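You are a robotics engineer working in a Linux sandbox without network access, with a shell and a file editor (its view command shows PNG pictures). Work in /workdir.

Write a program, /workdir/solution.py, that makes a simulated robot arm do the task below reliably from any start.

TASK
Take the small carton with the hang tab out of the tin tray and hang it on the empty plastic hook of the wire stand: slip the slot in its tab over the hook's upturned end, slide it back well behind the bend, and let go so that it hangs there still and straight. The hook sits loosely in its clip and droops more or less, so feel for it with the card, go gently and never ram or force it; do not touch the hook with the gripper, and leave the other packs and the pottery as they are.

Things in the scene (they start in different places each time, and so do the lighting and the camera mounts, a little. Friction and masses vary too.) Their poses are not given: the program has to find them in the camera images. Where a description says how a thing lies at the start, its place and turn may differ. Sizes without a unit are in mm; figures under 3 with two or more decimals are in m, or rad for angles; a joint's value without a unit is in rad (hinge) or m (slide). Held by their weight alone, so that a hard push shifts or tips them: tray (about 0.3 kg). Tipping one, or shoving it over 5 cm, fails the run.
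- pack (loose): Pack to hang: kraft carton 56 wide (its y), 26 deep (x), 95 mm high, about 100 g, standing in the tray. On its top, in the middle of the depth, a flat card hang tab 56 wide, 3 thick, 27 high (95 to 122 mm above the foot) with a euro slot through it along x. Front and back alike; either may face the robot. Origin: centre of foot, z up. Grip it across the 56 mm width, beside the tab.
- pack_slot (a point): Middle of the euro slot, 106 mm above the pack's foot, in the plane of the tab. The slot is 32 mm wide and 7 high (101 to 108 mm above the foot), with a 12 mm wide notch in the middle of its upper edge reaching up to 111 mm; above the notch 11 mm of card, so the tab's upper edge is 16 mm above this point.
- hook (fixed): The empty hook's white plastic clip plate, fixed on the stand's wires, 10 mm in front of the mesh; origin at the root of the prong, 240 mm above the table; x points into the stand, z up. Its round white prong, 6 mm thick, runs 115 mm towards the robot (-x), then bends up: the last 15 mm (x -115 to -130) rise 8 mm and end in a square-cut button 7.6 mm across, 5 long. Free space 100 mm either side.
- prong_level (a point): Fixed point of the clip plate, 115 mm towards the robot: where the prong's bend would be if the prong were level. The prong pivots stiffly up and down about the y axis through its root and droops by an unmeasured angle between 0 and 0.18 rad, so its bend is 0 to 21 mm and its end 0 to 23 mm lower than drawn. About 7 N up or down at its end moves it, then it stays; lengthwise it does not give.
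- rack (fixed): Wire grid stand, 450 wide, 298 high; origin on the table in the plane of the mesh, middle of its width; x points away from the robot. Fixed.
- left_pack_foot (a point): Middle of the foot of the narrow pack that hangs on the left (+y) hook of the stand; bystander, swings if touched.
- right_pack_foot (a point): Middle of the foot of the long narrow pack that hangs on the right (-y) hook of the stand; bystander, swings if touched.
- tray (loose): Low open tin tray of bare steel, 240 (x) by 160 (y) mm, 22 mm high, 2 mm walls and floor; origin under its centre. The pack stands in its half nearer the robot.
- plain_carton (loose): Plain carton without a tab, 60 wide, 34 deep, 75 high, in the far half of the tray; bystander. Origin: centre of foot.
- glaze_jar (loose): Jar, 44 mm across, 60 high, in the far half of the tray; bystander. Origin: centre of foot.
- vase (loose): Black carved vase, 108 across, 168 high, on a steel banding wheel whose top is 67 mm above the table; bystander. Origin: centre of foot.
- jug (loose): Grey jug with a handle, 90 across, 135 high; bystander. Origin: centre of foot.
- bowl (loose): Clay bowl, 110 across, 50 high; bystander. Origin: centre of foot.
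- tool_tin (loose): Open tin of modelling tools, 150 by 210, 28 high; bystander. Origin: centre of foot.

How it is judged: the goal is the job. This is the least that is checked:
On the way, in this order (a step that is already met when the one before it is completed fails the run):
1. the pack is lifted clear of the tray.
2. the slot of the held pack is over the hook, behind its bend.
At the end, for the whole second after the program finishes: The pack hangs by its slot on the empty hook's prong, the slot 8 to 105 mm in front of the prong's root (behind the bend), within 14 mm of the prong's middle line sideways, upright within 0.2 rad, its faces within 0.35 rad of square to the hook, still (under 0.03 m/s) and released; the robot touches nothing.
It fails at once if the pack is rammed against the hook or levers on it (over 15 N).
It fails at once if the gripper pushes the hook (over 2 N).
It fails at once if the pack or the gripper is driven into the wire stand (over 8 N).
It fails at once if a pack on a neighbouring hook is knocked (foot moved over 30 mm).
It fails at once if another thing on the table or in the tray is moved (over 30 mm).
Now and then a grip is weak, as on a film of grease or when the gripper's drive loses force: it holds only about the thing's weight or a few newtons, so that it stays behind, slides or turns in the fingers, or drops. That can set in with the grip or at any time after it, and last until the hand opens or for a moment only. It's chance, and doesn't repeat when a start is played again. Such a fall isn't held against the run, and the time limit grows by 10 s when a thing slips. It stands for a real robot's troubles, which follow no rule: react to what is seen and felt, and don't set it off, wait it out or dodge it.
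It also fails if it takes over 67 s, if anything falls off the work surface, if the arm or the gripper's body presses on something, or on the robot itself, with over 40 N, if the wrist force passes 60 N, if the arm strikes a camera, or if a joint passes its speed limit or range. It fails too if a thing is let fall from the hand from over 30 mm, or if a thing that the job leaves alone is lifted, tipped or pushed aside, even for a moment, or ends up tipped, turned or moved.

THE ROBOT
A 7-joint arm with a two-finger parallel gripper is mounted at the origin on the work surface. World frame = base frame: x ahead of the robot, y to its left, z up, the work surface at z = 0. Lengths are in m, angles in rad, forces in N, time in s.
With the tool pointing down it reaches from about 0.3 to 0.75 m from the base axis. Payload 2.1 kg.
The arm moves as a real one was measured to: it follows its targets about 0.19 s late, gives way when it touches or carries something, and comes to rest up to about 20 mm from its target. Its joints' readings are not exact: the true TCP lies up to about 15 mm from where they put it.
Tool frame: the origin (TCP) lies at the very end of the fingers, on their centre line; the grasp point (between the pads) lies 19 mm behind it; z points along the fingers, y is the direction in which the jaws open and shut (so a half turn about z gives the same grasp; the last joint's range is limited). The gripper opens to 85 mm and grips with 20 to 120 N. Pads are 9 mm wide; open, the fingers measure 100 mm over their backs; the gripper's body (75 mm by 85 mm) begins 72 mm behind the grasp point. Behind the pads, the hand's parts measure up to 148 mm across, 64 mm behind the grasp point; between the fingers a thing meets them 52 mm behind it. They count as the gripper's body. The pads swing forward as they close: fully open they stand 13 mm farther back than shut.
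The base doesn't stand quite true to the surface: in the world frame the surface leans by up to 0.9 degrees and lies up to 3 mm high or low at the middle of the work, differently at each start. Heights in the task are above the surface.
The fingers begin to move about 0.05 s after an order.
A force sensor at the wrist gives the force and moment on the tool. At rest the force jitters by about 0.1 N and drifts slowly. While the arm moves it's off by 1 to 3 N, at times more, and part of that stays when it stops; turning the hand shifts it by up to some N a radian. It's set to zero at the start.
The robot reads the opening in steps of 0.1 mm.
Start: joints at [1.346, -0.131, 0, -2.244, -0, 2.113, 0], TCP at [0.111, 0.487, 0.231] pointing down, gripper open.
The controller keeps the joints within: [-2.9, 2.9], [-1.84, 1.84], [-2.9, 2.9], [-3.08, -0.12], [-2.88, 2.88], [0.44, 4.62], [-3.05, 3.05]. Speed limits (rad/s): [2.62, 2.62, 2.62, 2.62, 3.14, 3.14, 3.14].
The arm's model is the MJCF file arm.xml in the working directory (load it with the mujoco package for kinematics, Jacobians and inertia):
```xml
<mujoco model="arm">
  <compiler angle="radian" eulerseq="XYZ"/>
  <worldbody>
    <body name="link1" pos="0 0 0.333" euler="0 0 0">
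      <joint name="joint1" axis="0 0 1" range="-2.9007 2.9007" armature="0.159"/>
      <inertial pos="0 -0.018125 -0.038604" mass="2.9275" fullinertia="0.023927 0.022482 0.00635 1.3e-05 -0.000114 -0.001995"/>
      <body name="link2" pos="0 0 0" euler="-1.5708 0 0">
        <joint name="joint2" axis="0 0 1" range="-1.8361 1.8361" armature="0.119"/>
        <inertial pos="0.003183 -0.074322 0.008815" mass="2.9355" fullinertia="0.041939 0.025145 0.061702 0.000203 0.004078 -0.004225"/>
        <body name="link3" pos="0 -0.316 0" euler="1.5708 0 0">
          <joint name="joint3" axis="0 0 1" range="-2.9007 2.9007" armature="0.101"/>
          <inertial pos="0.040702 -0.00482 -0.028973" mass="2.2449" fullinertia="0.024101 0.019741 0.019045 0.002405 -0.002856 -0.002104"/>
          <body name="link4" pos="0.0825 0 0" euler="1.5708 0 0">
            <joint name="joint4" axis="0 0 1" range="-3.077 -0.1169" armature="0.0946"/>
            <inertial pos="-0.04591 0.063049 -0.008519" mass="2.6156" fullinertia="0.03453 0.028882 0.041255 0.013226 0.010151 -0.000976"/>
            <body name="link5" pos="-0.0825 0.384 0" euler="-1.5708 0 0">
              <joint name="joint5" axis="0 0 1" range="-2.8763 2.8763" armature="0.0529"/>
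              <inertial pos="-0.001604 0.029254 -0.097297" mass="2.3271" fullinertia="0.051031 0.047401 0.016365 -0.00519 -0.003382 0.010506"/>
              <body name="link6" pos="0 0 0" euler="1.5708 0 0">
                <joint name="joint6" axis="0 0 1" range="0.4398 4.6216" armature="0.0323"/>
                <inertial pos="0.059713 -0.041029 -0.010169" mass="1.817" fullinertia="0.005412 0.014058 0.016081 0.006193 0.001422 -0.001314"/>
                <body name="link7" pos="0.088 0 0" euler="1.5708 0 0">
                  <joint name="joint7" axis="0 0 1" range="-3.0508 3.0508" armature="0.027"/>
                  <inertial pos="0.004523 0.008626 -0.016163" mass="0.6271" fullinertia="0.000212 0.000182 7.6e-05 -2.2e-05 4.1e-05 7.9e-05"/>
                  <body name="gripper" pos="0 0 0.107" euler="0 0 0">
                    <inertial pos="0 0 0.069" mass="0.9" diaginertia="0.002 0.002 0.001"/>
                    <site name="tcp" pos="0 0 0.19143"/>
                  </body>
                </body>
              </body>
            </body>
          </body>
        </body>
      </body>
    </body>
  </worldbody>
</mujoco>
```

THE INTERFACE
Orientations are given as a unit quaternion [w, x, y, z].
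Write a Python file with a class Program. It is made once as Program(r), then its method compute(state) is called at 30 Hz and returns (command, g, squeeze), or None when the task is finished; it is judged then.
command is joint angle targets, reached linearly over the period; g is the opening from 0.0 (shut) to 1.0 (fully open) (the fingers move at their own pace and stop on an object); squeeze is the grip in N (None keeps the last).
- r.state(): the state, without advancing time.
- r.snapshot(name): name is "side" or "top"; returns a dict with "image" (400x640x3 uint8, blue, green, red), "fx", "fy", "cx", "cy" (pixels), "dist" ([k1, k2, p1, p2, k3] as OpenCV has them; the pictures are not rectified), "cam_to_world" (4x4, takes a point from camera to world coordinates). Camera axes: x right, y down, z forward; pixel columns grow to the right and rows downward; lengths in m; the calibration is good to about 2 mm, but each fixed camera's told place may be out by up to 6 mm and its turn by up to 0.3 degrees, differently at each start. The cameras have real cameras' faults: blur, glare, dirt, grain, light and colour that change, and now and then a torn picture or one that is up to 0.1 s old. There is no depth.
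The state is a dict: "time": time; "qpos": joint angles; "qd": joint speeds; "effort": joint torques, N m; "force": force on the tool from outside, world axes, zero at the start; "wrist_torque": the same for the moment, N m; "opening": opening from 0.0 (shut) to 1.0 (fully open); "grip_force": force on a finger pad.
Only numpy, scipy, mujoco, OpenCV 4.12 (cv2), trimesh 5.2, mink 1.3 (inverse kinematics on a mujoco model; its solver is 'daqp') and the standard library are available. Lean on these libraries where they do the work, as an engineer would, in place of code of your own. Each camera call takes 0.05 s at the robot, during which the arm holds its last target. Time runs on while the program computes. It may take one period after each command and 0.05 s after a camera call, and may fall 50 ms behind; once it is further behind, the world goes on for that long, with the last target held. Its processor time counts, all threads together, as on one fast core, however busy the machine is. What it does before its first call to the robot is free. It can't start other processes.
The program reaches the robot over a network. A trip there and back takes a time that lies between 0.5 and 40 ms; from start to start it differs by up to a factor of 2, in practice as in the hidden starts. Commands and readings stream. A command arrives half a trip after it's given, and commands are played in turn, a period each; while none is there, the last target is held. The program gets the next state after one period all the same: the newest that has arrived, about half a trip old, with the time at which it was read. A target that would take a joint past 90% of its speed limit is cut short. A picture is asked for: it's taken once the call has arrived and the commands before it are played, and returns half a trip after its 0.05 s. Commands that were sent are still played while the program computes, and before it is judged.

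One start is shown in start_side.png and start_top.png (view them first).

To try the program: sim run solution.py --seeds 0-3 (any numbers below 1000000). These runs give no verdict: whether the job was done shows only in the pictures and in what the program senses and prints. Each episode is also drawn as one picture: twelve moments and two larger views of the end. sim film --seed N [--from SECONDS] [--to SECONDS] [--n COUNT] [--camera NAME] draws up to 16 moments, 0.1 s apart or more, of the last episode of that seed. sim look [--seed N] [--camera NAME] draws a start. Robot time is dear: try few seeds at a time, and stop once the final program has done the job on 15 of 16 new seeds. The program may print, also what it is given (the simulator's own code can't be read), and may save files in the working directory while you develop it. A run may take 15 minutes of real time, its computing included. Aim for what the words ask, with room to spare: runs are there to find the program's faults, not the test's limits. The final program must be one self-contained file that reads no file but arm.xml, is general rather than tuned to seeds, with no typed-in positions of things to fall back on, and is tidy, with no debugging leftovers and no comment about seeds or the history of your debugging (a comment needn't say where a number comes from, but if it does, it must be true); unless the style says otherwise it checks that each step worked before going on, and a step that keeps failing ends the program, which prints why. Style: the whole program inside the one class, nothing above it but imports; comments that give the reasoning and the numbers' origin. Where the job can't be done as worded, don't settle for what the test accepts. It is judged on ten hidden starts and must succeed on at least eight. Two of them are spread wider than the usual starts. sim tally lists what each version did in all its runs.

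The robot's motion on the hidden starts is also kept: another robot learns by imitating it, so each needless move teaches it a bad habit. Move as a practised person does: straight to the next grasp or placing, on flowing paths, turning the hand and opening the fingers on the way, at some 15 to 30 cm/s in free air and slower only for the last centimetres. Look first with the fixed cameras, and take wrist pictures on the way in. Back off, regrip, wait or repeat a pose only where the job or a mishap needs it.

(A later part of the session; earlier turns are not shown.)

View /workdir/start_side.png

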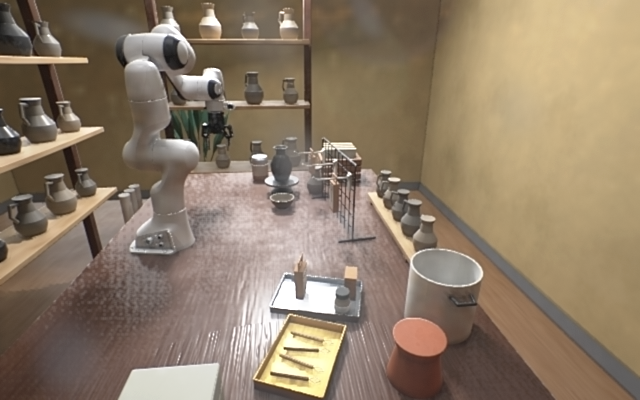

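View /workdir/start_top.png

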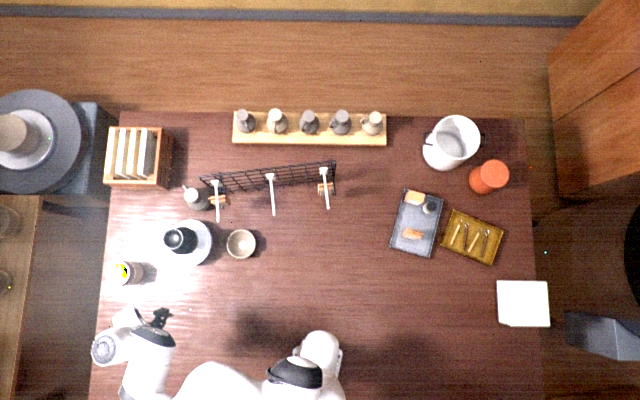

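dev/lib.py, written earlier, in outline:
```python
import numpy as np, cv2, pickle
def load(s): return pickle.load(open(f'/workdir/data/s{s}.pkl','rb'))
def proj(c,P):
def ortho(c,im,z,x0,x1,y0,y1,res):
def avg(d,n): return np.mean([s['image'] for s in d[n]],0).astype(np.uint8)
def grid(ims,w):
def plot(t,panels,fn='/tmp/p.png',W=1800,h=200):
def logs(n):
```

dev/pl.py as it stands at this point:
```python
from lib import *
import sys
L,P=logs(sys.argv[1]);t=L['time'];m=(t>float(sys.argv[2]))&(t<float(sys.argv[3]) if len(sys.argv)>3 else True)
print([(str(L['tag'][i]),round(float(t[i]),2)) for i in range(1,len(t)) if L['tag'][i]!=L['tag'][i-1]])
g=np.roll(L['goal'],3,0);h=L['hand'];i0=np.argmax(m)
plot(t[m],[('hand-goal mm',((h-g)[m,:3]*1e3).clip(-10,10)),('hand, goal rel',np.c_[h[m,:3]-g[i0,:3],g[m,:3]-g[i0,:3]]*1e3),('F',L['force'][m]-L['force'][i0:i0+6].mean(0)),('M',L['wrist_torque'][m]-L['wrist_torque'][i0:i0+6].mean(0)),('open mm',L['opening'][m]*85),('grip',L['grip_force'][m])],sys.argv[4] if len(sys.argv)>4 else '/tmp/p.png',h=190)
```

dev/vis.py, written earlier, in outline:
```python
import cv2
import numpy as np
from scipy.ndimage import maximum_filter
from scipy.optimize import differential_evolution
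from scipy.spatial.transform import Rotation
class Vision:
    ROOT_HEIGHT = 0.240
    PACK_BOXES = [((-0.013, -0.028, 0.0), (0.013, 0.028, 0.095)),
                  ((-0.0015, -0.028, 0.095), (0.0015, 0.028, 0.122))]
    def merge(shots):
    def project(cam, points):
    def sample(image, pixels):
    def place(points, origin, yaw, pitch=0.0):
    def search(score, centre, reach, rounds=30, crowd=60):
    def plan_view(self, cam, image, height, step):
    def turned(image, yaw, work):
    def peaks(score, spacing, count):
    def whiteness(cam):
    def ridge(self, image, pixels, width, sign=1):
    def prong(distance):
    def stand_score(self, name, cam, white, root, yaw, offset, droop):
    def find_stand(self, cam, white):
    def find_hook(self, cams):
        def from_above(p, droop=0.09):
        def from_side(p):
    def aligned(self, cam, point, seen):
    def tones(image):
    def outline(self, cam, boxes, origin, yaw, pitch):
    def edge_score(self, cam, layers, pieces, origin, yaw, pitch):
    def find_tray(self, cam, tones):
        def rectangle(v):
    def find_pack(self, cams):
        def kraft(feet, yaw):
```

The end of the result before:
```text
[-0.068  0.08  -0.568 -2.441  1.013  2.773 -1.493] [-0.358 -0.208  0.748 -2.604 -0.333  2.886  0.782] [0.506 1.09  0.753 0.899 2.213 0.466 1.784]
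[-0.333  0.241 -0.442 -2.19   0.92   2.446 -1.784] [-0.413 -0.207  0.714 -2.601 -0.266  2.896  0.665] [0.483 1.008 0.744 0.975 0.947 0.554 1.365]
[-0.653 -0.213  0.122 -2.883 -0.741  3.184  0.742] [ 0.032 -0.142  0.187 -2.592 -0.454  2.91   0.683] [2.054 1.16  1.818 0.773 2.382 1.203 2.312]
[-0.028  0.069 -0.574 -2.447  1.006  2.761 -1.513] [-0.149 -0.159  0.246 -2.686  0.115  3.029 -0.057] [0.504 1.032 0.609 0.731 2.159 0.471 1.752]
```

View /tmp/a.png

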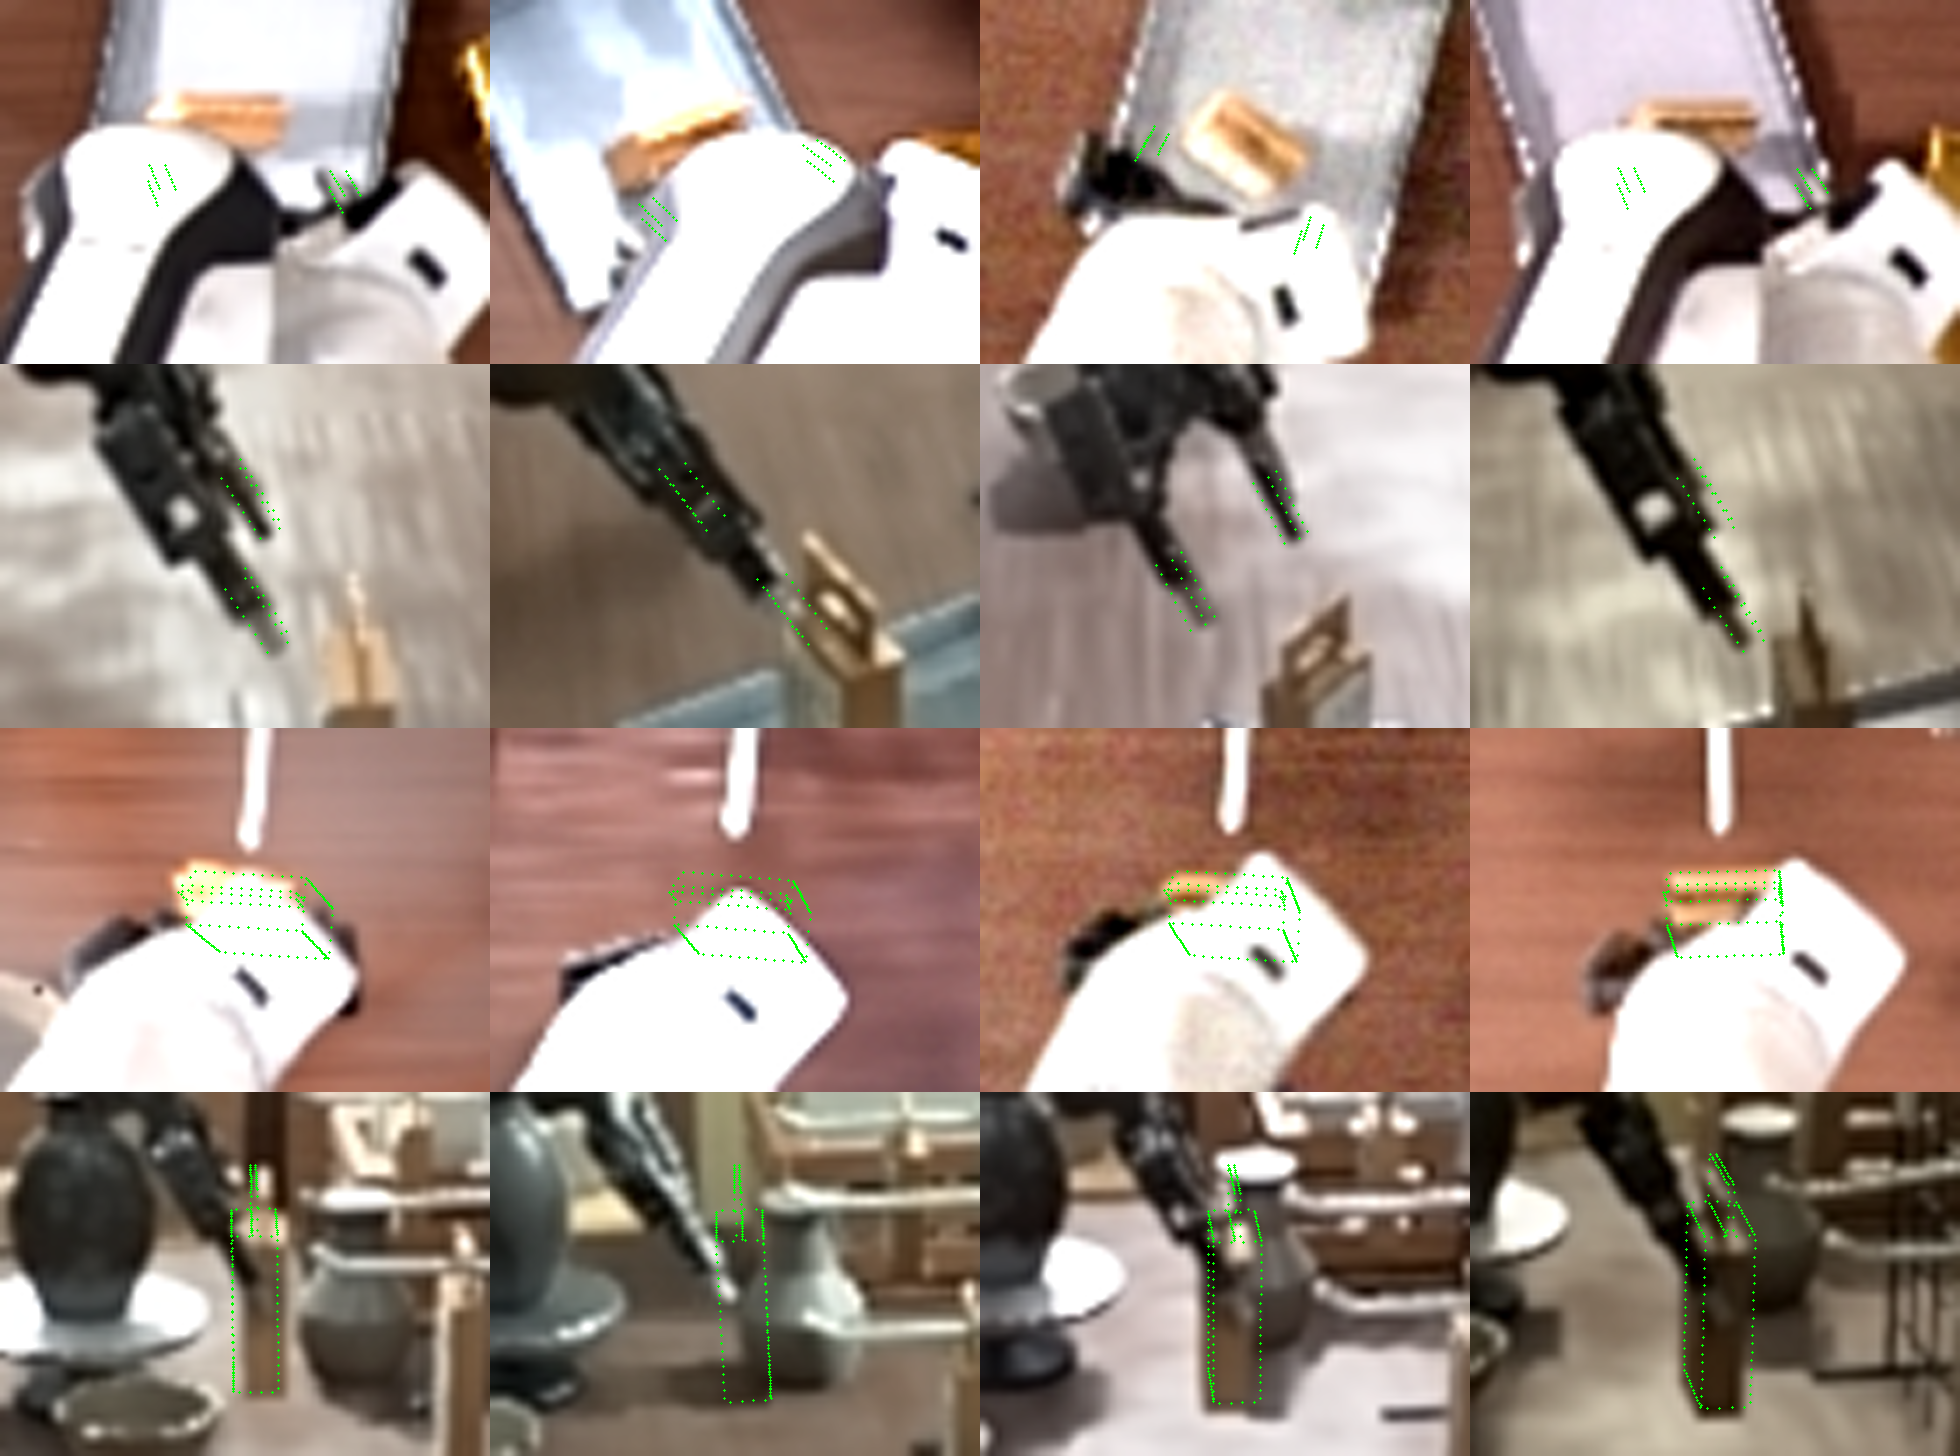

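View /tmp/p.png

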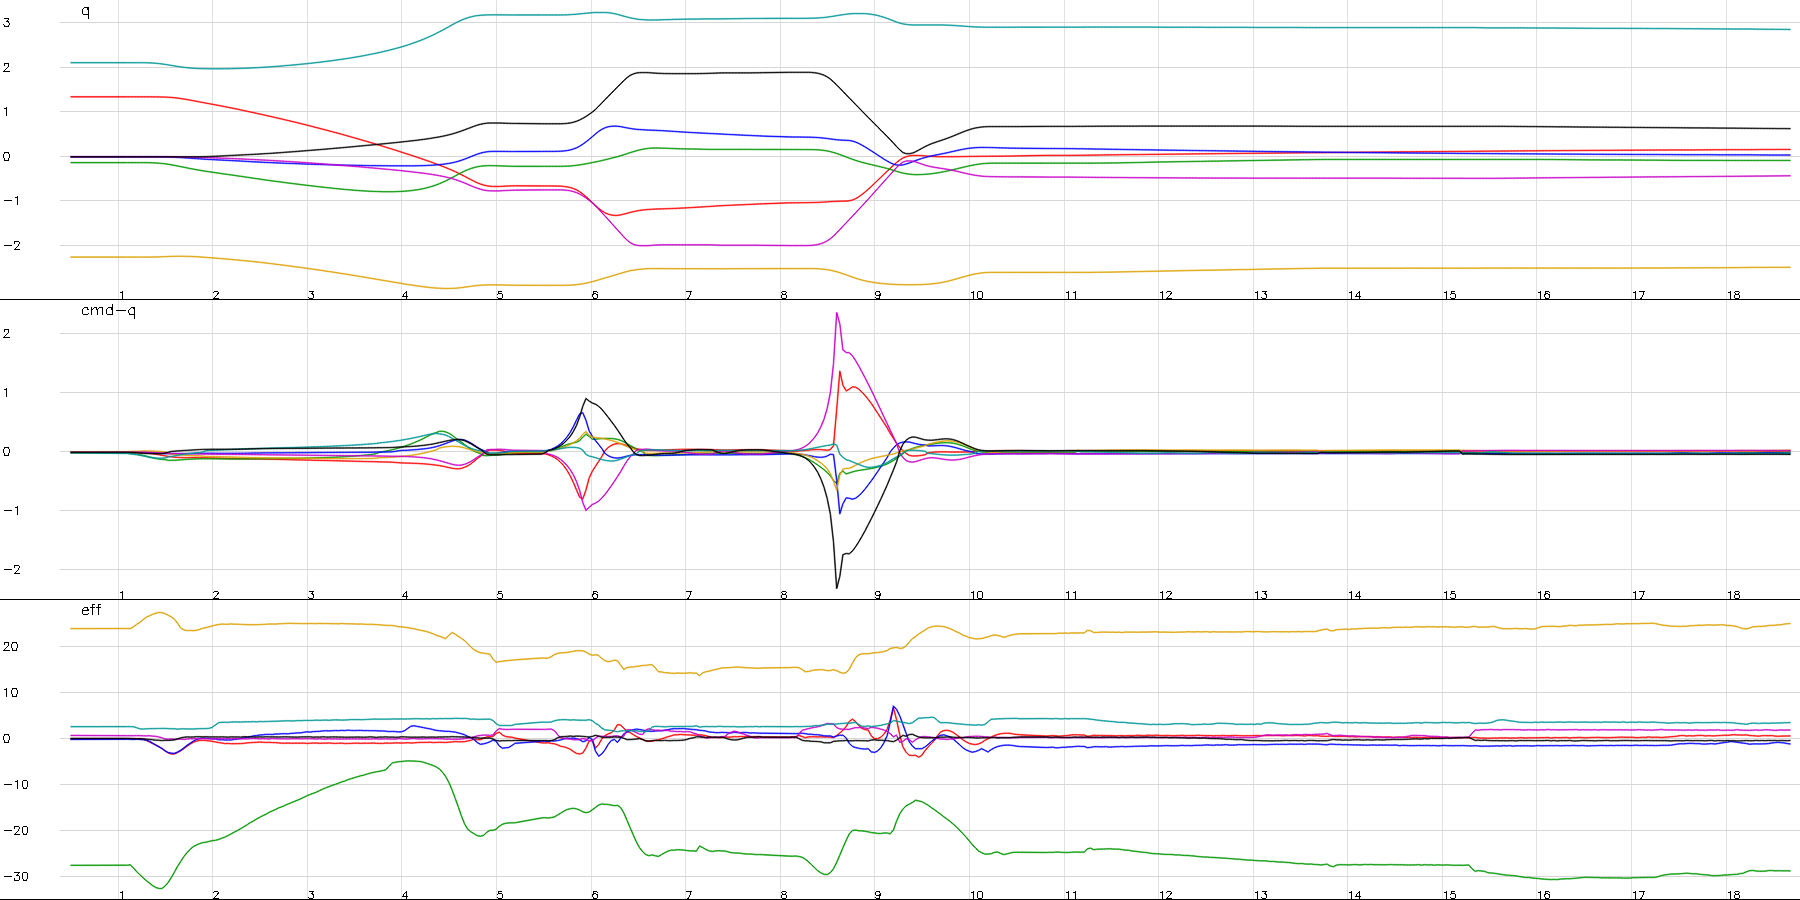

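```bash
cd /workdir/dev; cat > t3.py <<'E'
from lib import *
from scipy.spatial.transform import Rotation as Rot
import mujoco
np.set_printoptions(precision=3,suppress=True,linewidth=170)
m=mujoco.MjModel.from_xml_path('../arm.xml');d=mujoco.MjData(m);pan=[]
for s in (0,2,3):
    L,P=logs(f'a{s}');N=logs.notes;t=L['time'];i=np.argmax(L['tag']=='press');A=Rot.from_euler('Z',N['hy']).as_matrix()
    M0=L['wrist_torque'][i-30:i-6].mean(0);F0=L['force'][i-30:i-6].mean(0);out=[];rs=[]
    for k in range(i-30,i+140):
        k=min(k,len(t)-1);d.qpos[:]=L['qpos'][k];mujoco.mj_kinematics(m,d);R=d.site_xmat[0].reshape(3,3)@np.diag([1,-1,-1]);r=A.T@(R@(N['slot']-[0,0,.2794]))
        M=A.T@(L['wrist_torque'][k]-M0);F=A.T@(L['force'][k]-F0);out.append([-(M@r)/max(M[1],.2)*1e3,*F,*(A.T@(L['hand'][k,:3]-L['hand'][i,:3])*1e3)]);rs.append((r,M,F))
    out=np.array(out);print(s,[out[a:a+20,0].mean().round(1) for a in range(40,160,20)],out[45:75,0].std(),out[:24,0].std())
    r,M,F=np.mean(rs[55:75],0);print(r,M,np.cross(r,F))
    pan+=[('F',out[:,1:4]),('pos',out[:,4:])]
plot(np.arange(170)/30,pan,h=170)
E
python t3.py; python pl.py a1 5.8 9 /tmp/q.png
python - <<'E'
from lib import *
o=[]
for k in(3,4):
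 for s in(0,2,3):
  L,P=logs(f'a{s}');N=logs.notes;c=P[k]['cams']['top'];h=P[k]['hand'];im=ortho(c,c['image'].astype(np.uint8),.22,h[0]-.04,h[0]+.08,h[1]-.08,h[1]+.08,.0003);o.append(im[:400,:533])
cv2.imwrite('/tmp/a.png',grid(o,3))
E
```

View /tmp/p.png

View /tmp/q.png

View /tmp/a.png

```text
0 [np.float64(-7.9), np.float64(-7.4), np.float64(-7.0), np.float64(-7.4), np.float64(-8.9), np.float64(-5.9)] 2.545308358144988 5.284932455138346
[ 0.134 -0.    -0.21 ] [-0.026  0.525 -0.036] [-0.035  0.583 -0.022]
2 [np.float64(-4.2), np.float64(-4.5), np.float64(-5.2), np.float64(-3.9), np.float64(-4.7), np.float64(-2.6)] 1.9423093988397957 5.852895155760594
[ 0.134  0.    -0.211] [-0.034  0.588 -0.034] [-0.004  0.611 -0.002]
3 [np.float64(0.9), np.float64(0.3), np.float64(-1.1), np.float64(-0.9), np.float64(0.5), np.float64(0.4)] 2.555677677381005 6.50020007873111
[ 0.133 -0.    -0.211] [-0.005  0.538 -0.003] [0.023 0.606 0.015]
[('hover', 5.99), ('close', 7.36), ('carry', 8.6), ('stand', 11.91), ('app', 12.24)]
```

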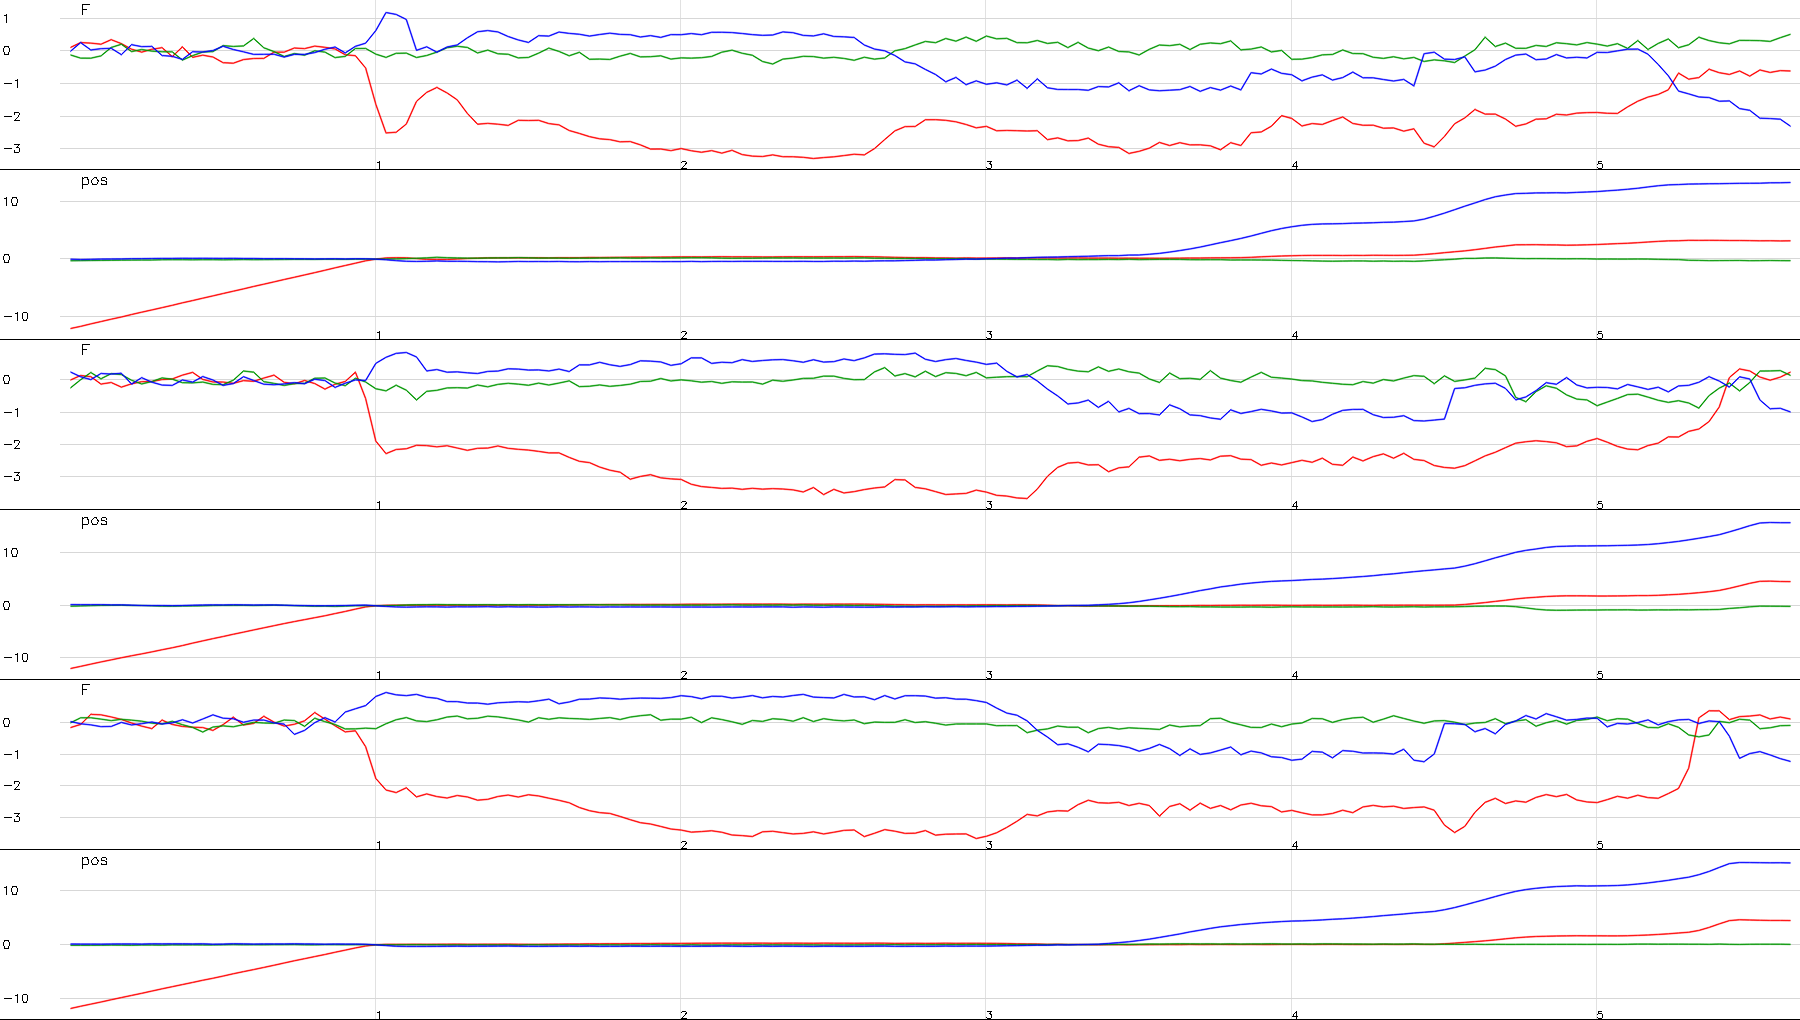

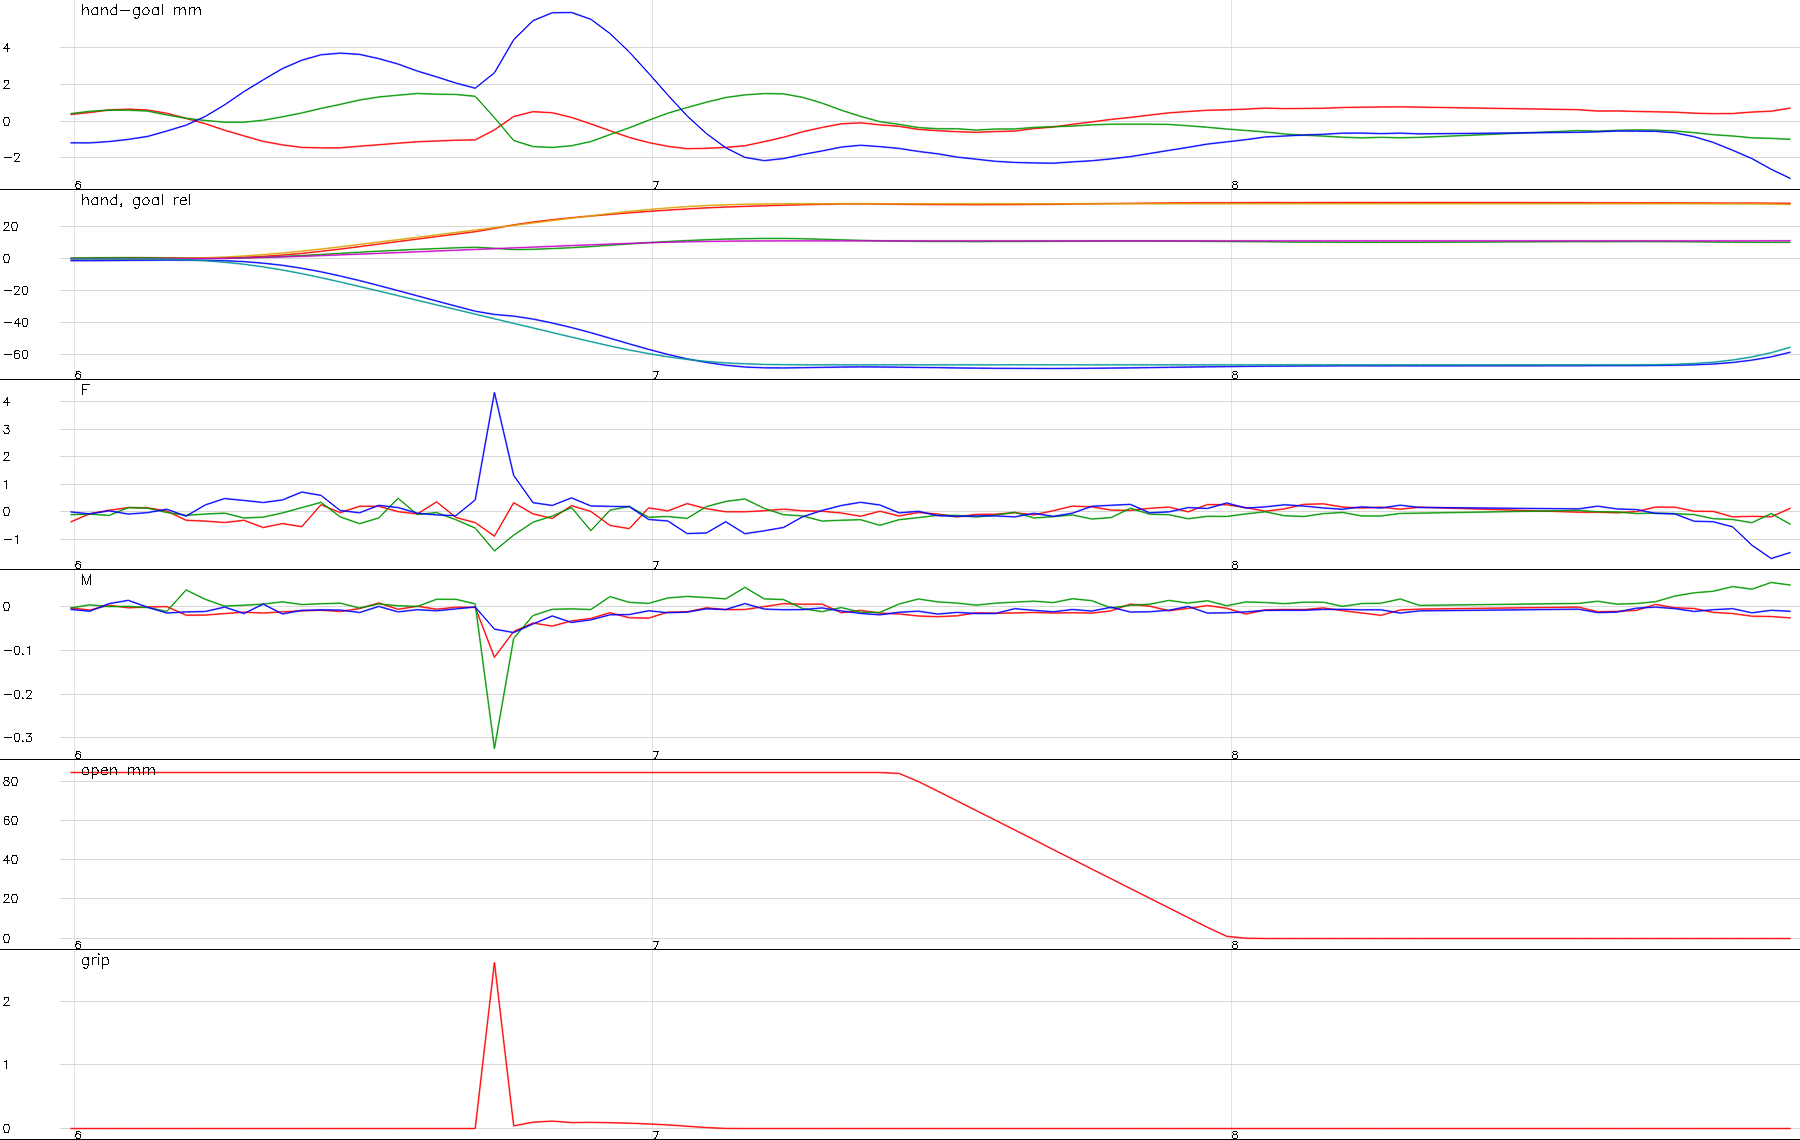

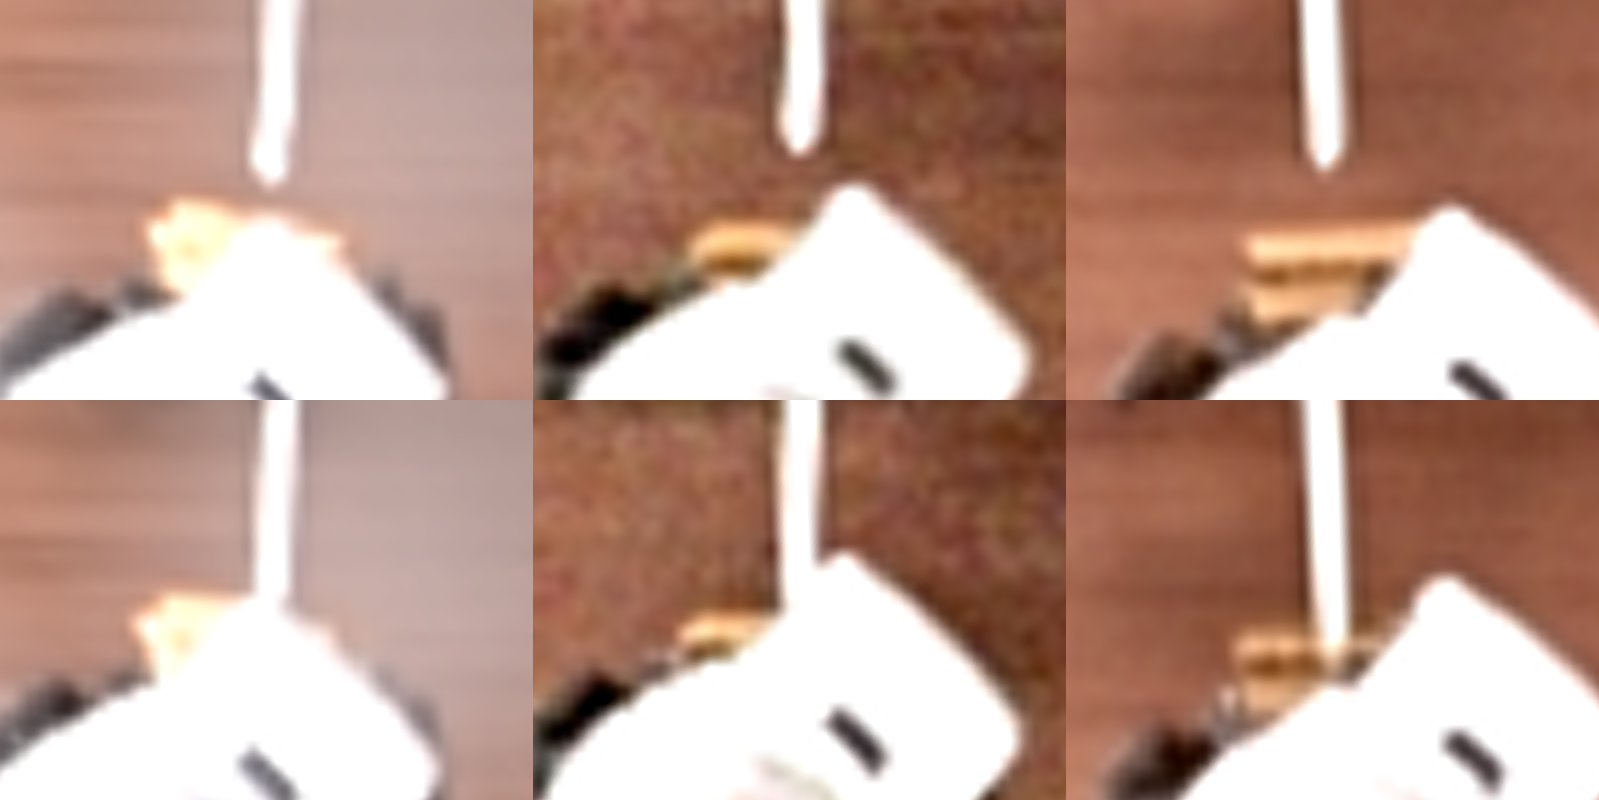

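```bash
cd /workdir/dev; cat > t4.py <<'E'
from lib import *
from vis import *
from scipy.optimize import minimize
import itertools
V=Vision();D=[]
def change(c,b):
    a,b=V.tones(c['image']),V.tones(b['image']);d=a-b;d-=np.median(d[::8,::8],axis=(0,1))
    d=np.linalg.norm(d,axis=2);return np.tanh(d/.5)
for s in range(4):
    L,P=logs(f'a{s}');c=P[1]['cams']['side'];b=P[0]['cams']['side']
    for x in(c,b):x['image']=x['image'].astype(np.float32)
    D.append((c,change(c,b),P[1]['hand']))
L,P=logs('e1');c=V.merge([P[1]['side']]);b=V.merge([P[0]['side']]);i=np.argmin(abs(L['time']-P[1]['st']['time']));D.append((c,change(c,b),np.r_[L['tcp'][i]+[0,0,.019],0,0]))
def boxes(p):
    w1,z1,w2,z2,w3,y3,y2=p
    B=[]
    for s in(1,-1): B+=[((-.0045,s*.0425,-.006),(.0045,s*.05,z1)),((-w1,s*.0425,z1),(w1,s*y2,z2)),((-w2,s*.04,z2),(w2,s*y3,.085))]
    return B+[((-w3,-.04,.06),(w3,.04,.085)),((-.0375,-.0425,.078),(.0375,.0425,.12))]
def sil(c,h,B,k=4):
    o=V.project(c,h[:3]).astype(int)-[45,50];m=np.zeros((70*k,90*k),np.uint8)
    for b in B:
        px=(V.project(c,V.place(np.array(list(itertools.product(*zip(*b)))),h[:3],h[3],h[4])[0])-o+.5)*k-.5
        cv2.fillConvexPoly(m,cv2.convexHull(np.int32(px*16)),255,cv2.LINE_AA,4)
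    return o,cv2.GaussianBlur(m.astype(np.float32)/255,(0,0),2)
def fit(p,draw=False):
    tot=0;out=[]
    for c,ch,h in D:
        o,m=sil(c,h,boxes(p));im=cv2.resize(ch[o[1]:o[1]+70,o[0]:o[0]+90],None,fx=4,fy=4,interpolation=cv2.INTER_CUBIC)
        t=m[95:-32,60:-60];r=cv2.matchTemplate(im[95-32:,28:-28],t,cv2.TM_CCOEFF_NORMED);_,q,_,l=cv2.minMaxLoc(r);tot+=q;l=np.array(l)-32
        if draw:
            print(q,l/4);x=cv2.cvtColor((im.clip(0,1)*255).astype(np.uint8),8);y=cv2.resize(c['image'][o[1]:o[1]+70,o[0]:o[0]+90],None,fx=4,fy=4,interpolation=2).clip(0,255).astype(np.uint8)
            cs=cv2.findContours((m>.5).astype(np.uint8),0,1,offset=tuple(map(int,l)))[0]
            for z in(x,y):cv2.drawContours(z,cs,-1,(0,0,255))
            out.append(np.vstack([x,y]))
    if draw:cv2.imwrite('/tmp/a.png',np.hstack(out))
    return -tot
p=np.array([7,10,14,33,18,68,52.]);r=minimize(lambda p:fit(p/1e3),p,method='Powell',options=dict(maxfev=400,xtol=.1));print(r.x);fit(r.x/1e3,True)
E
python t4.py
```

View /tmp/a.png

```text
[  8.68237292 -26.48195877  14.11763947  27.62021187  19.22510505
  69.14589803  50.26401344]
0.869612991809845 [-6.25 -7.75]
0.8819067478179932 [-8. -8.]
0.853458821773529 [-3.   -4.75]
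0.861548125743866 [-5.75 -8.  ]
0.8860377669334412 [-0.25 -7.  ]
```

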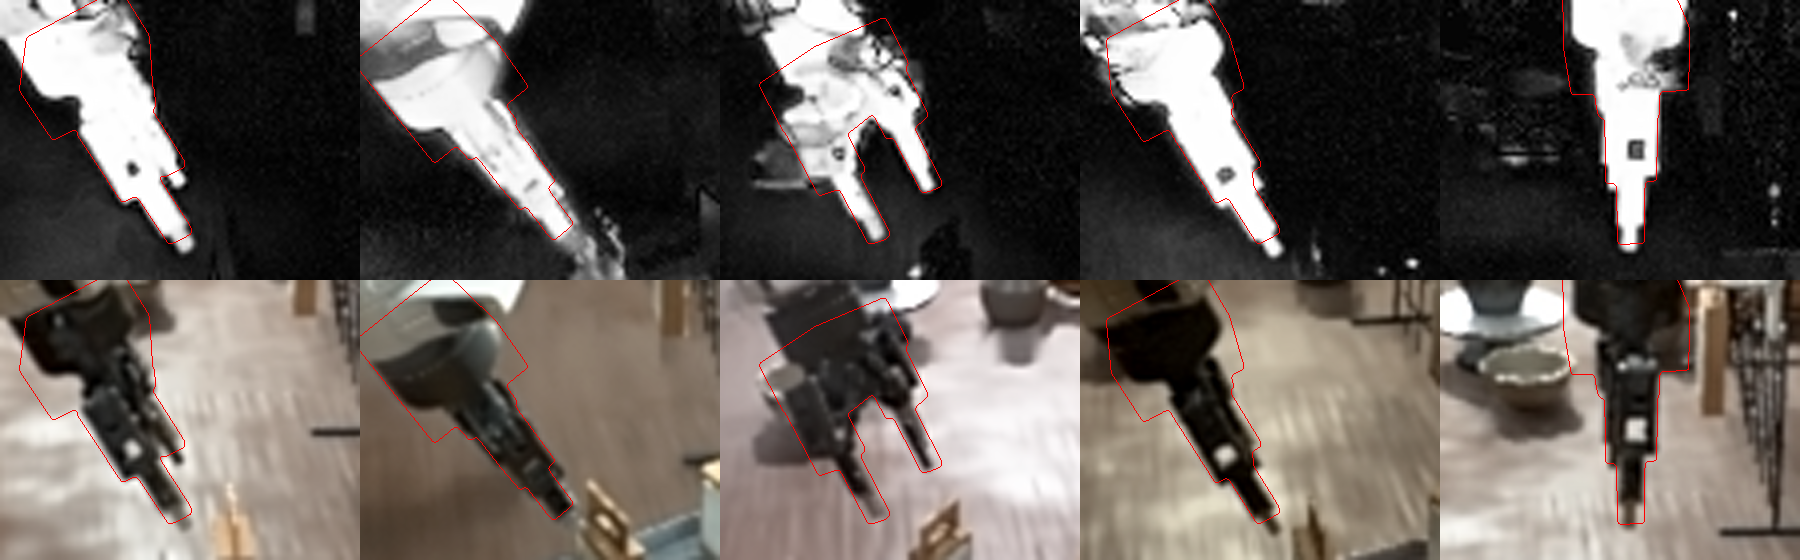

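```bash
cd /workdir/dev; python - <<'E'
s=open('t4.py').read()
s=s.replace("s*y3,.085))]","s*y3,.12))]").replace("[((-w3,-.04,.06),(w3,.04,.085)),((-.0375,-.0425,.078),(.0375,.0425,.12))]","[((-w3,-.045,.055),(w3,.045,.12))]").replace("m[95:-32,60:-60]","m[125:-32,60:-60]").replace("im[95-32:","im[125-32:")
s=s.replace("r=minimize(lambda p:fit(p/1e3),p,method='Powell',options=dict(maxfev=400,xtol=.1))","r=differential_evolution(lambda p:fit(p/1e3),[(5,9),(4,20),(12,17),(28,48),(15,22),(60,74),(49,56)],popsize=5,maxiter=25,polish=False,tol=0)")
open('t4.py','w').write(s)
E
python t4.py
```

View /tmp/a.png

```text
[ 7.80810315 10.79349243 12.78651285 47.92843072 15.73365903 64.65117774
 53.51845217]
0.967885434627533 [-1.5  0. ]
0.9502990245819092 [-1.    0.75]
0.9005918502807617 [-2.   -2.25]
0.9692202210426331 [-0.75  1.  ]
0.9436778426170349 [-0.25  1.  ]
```

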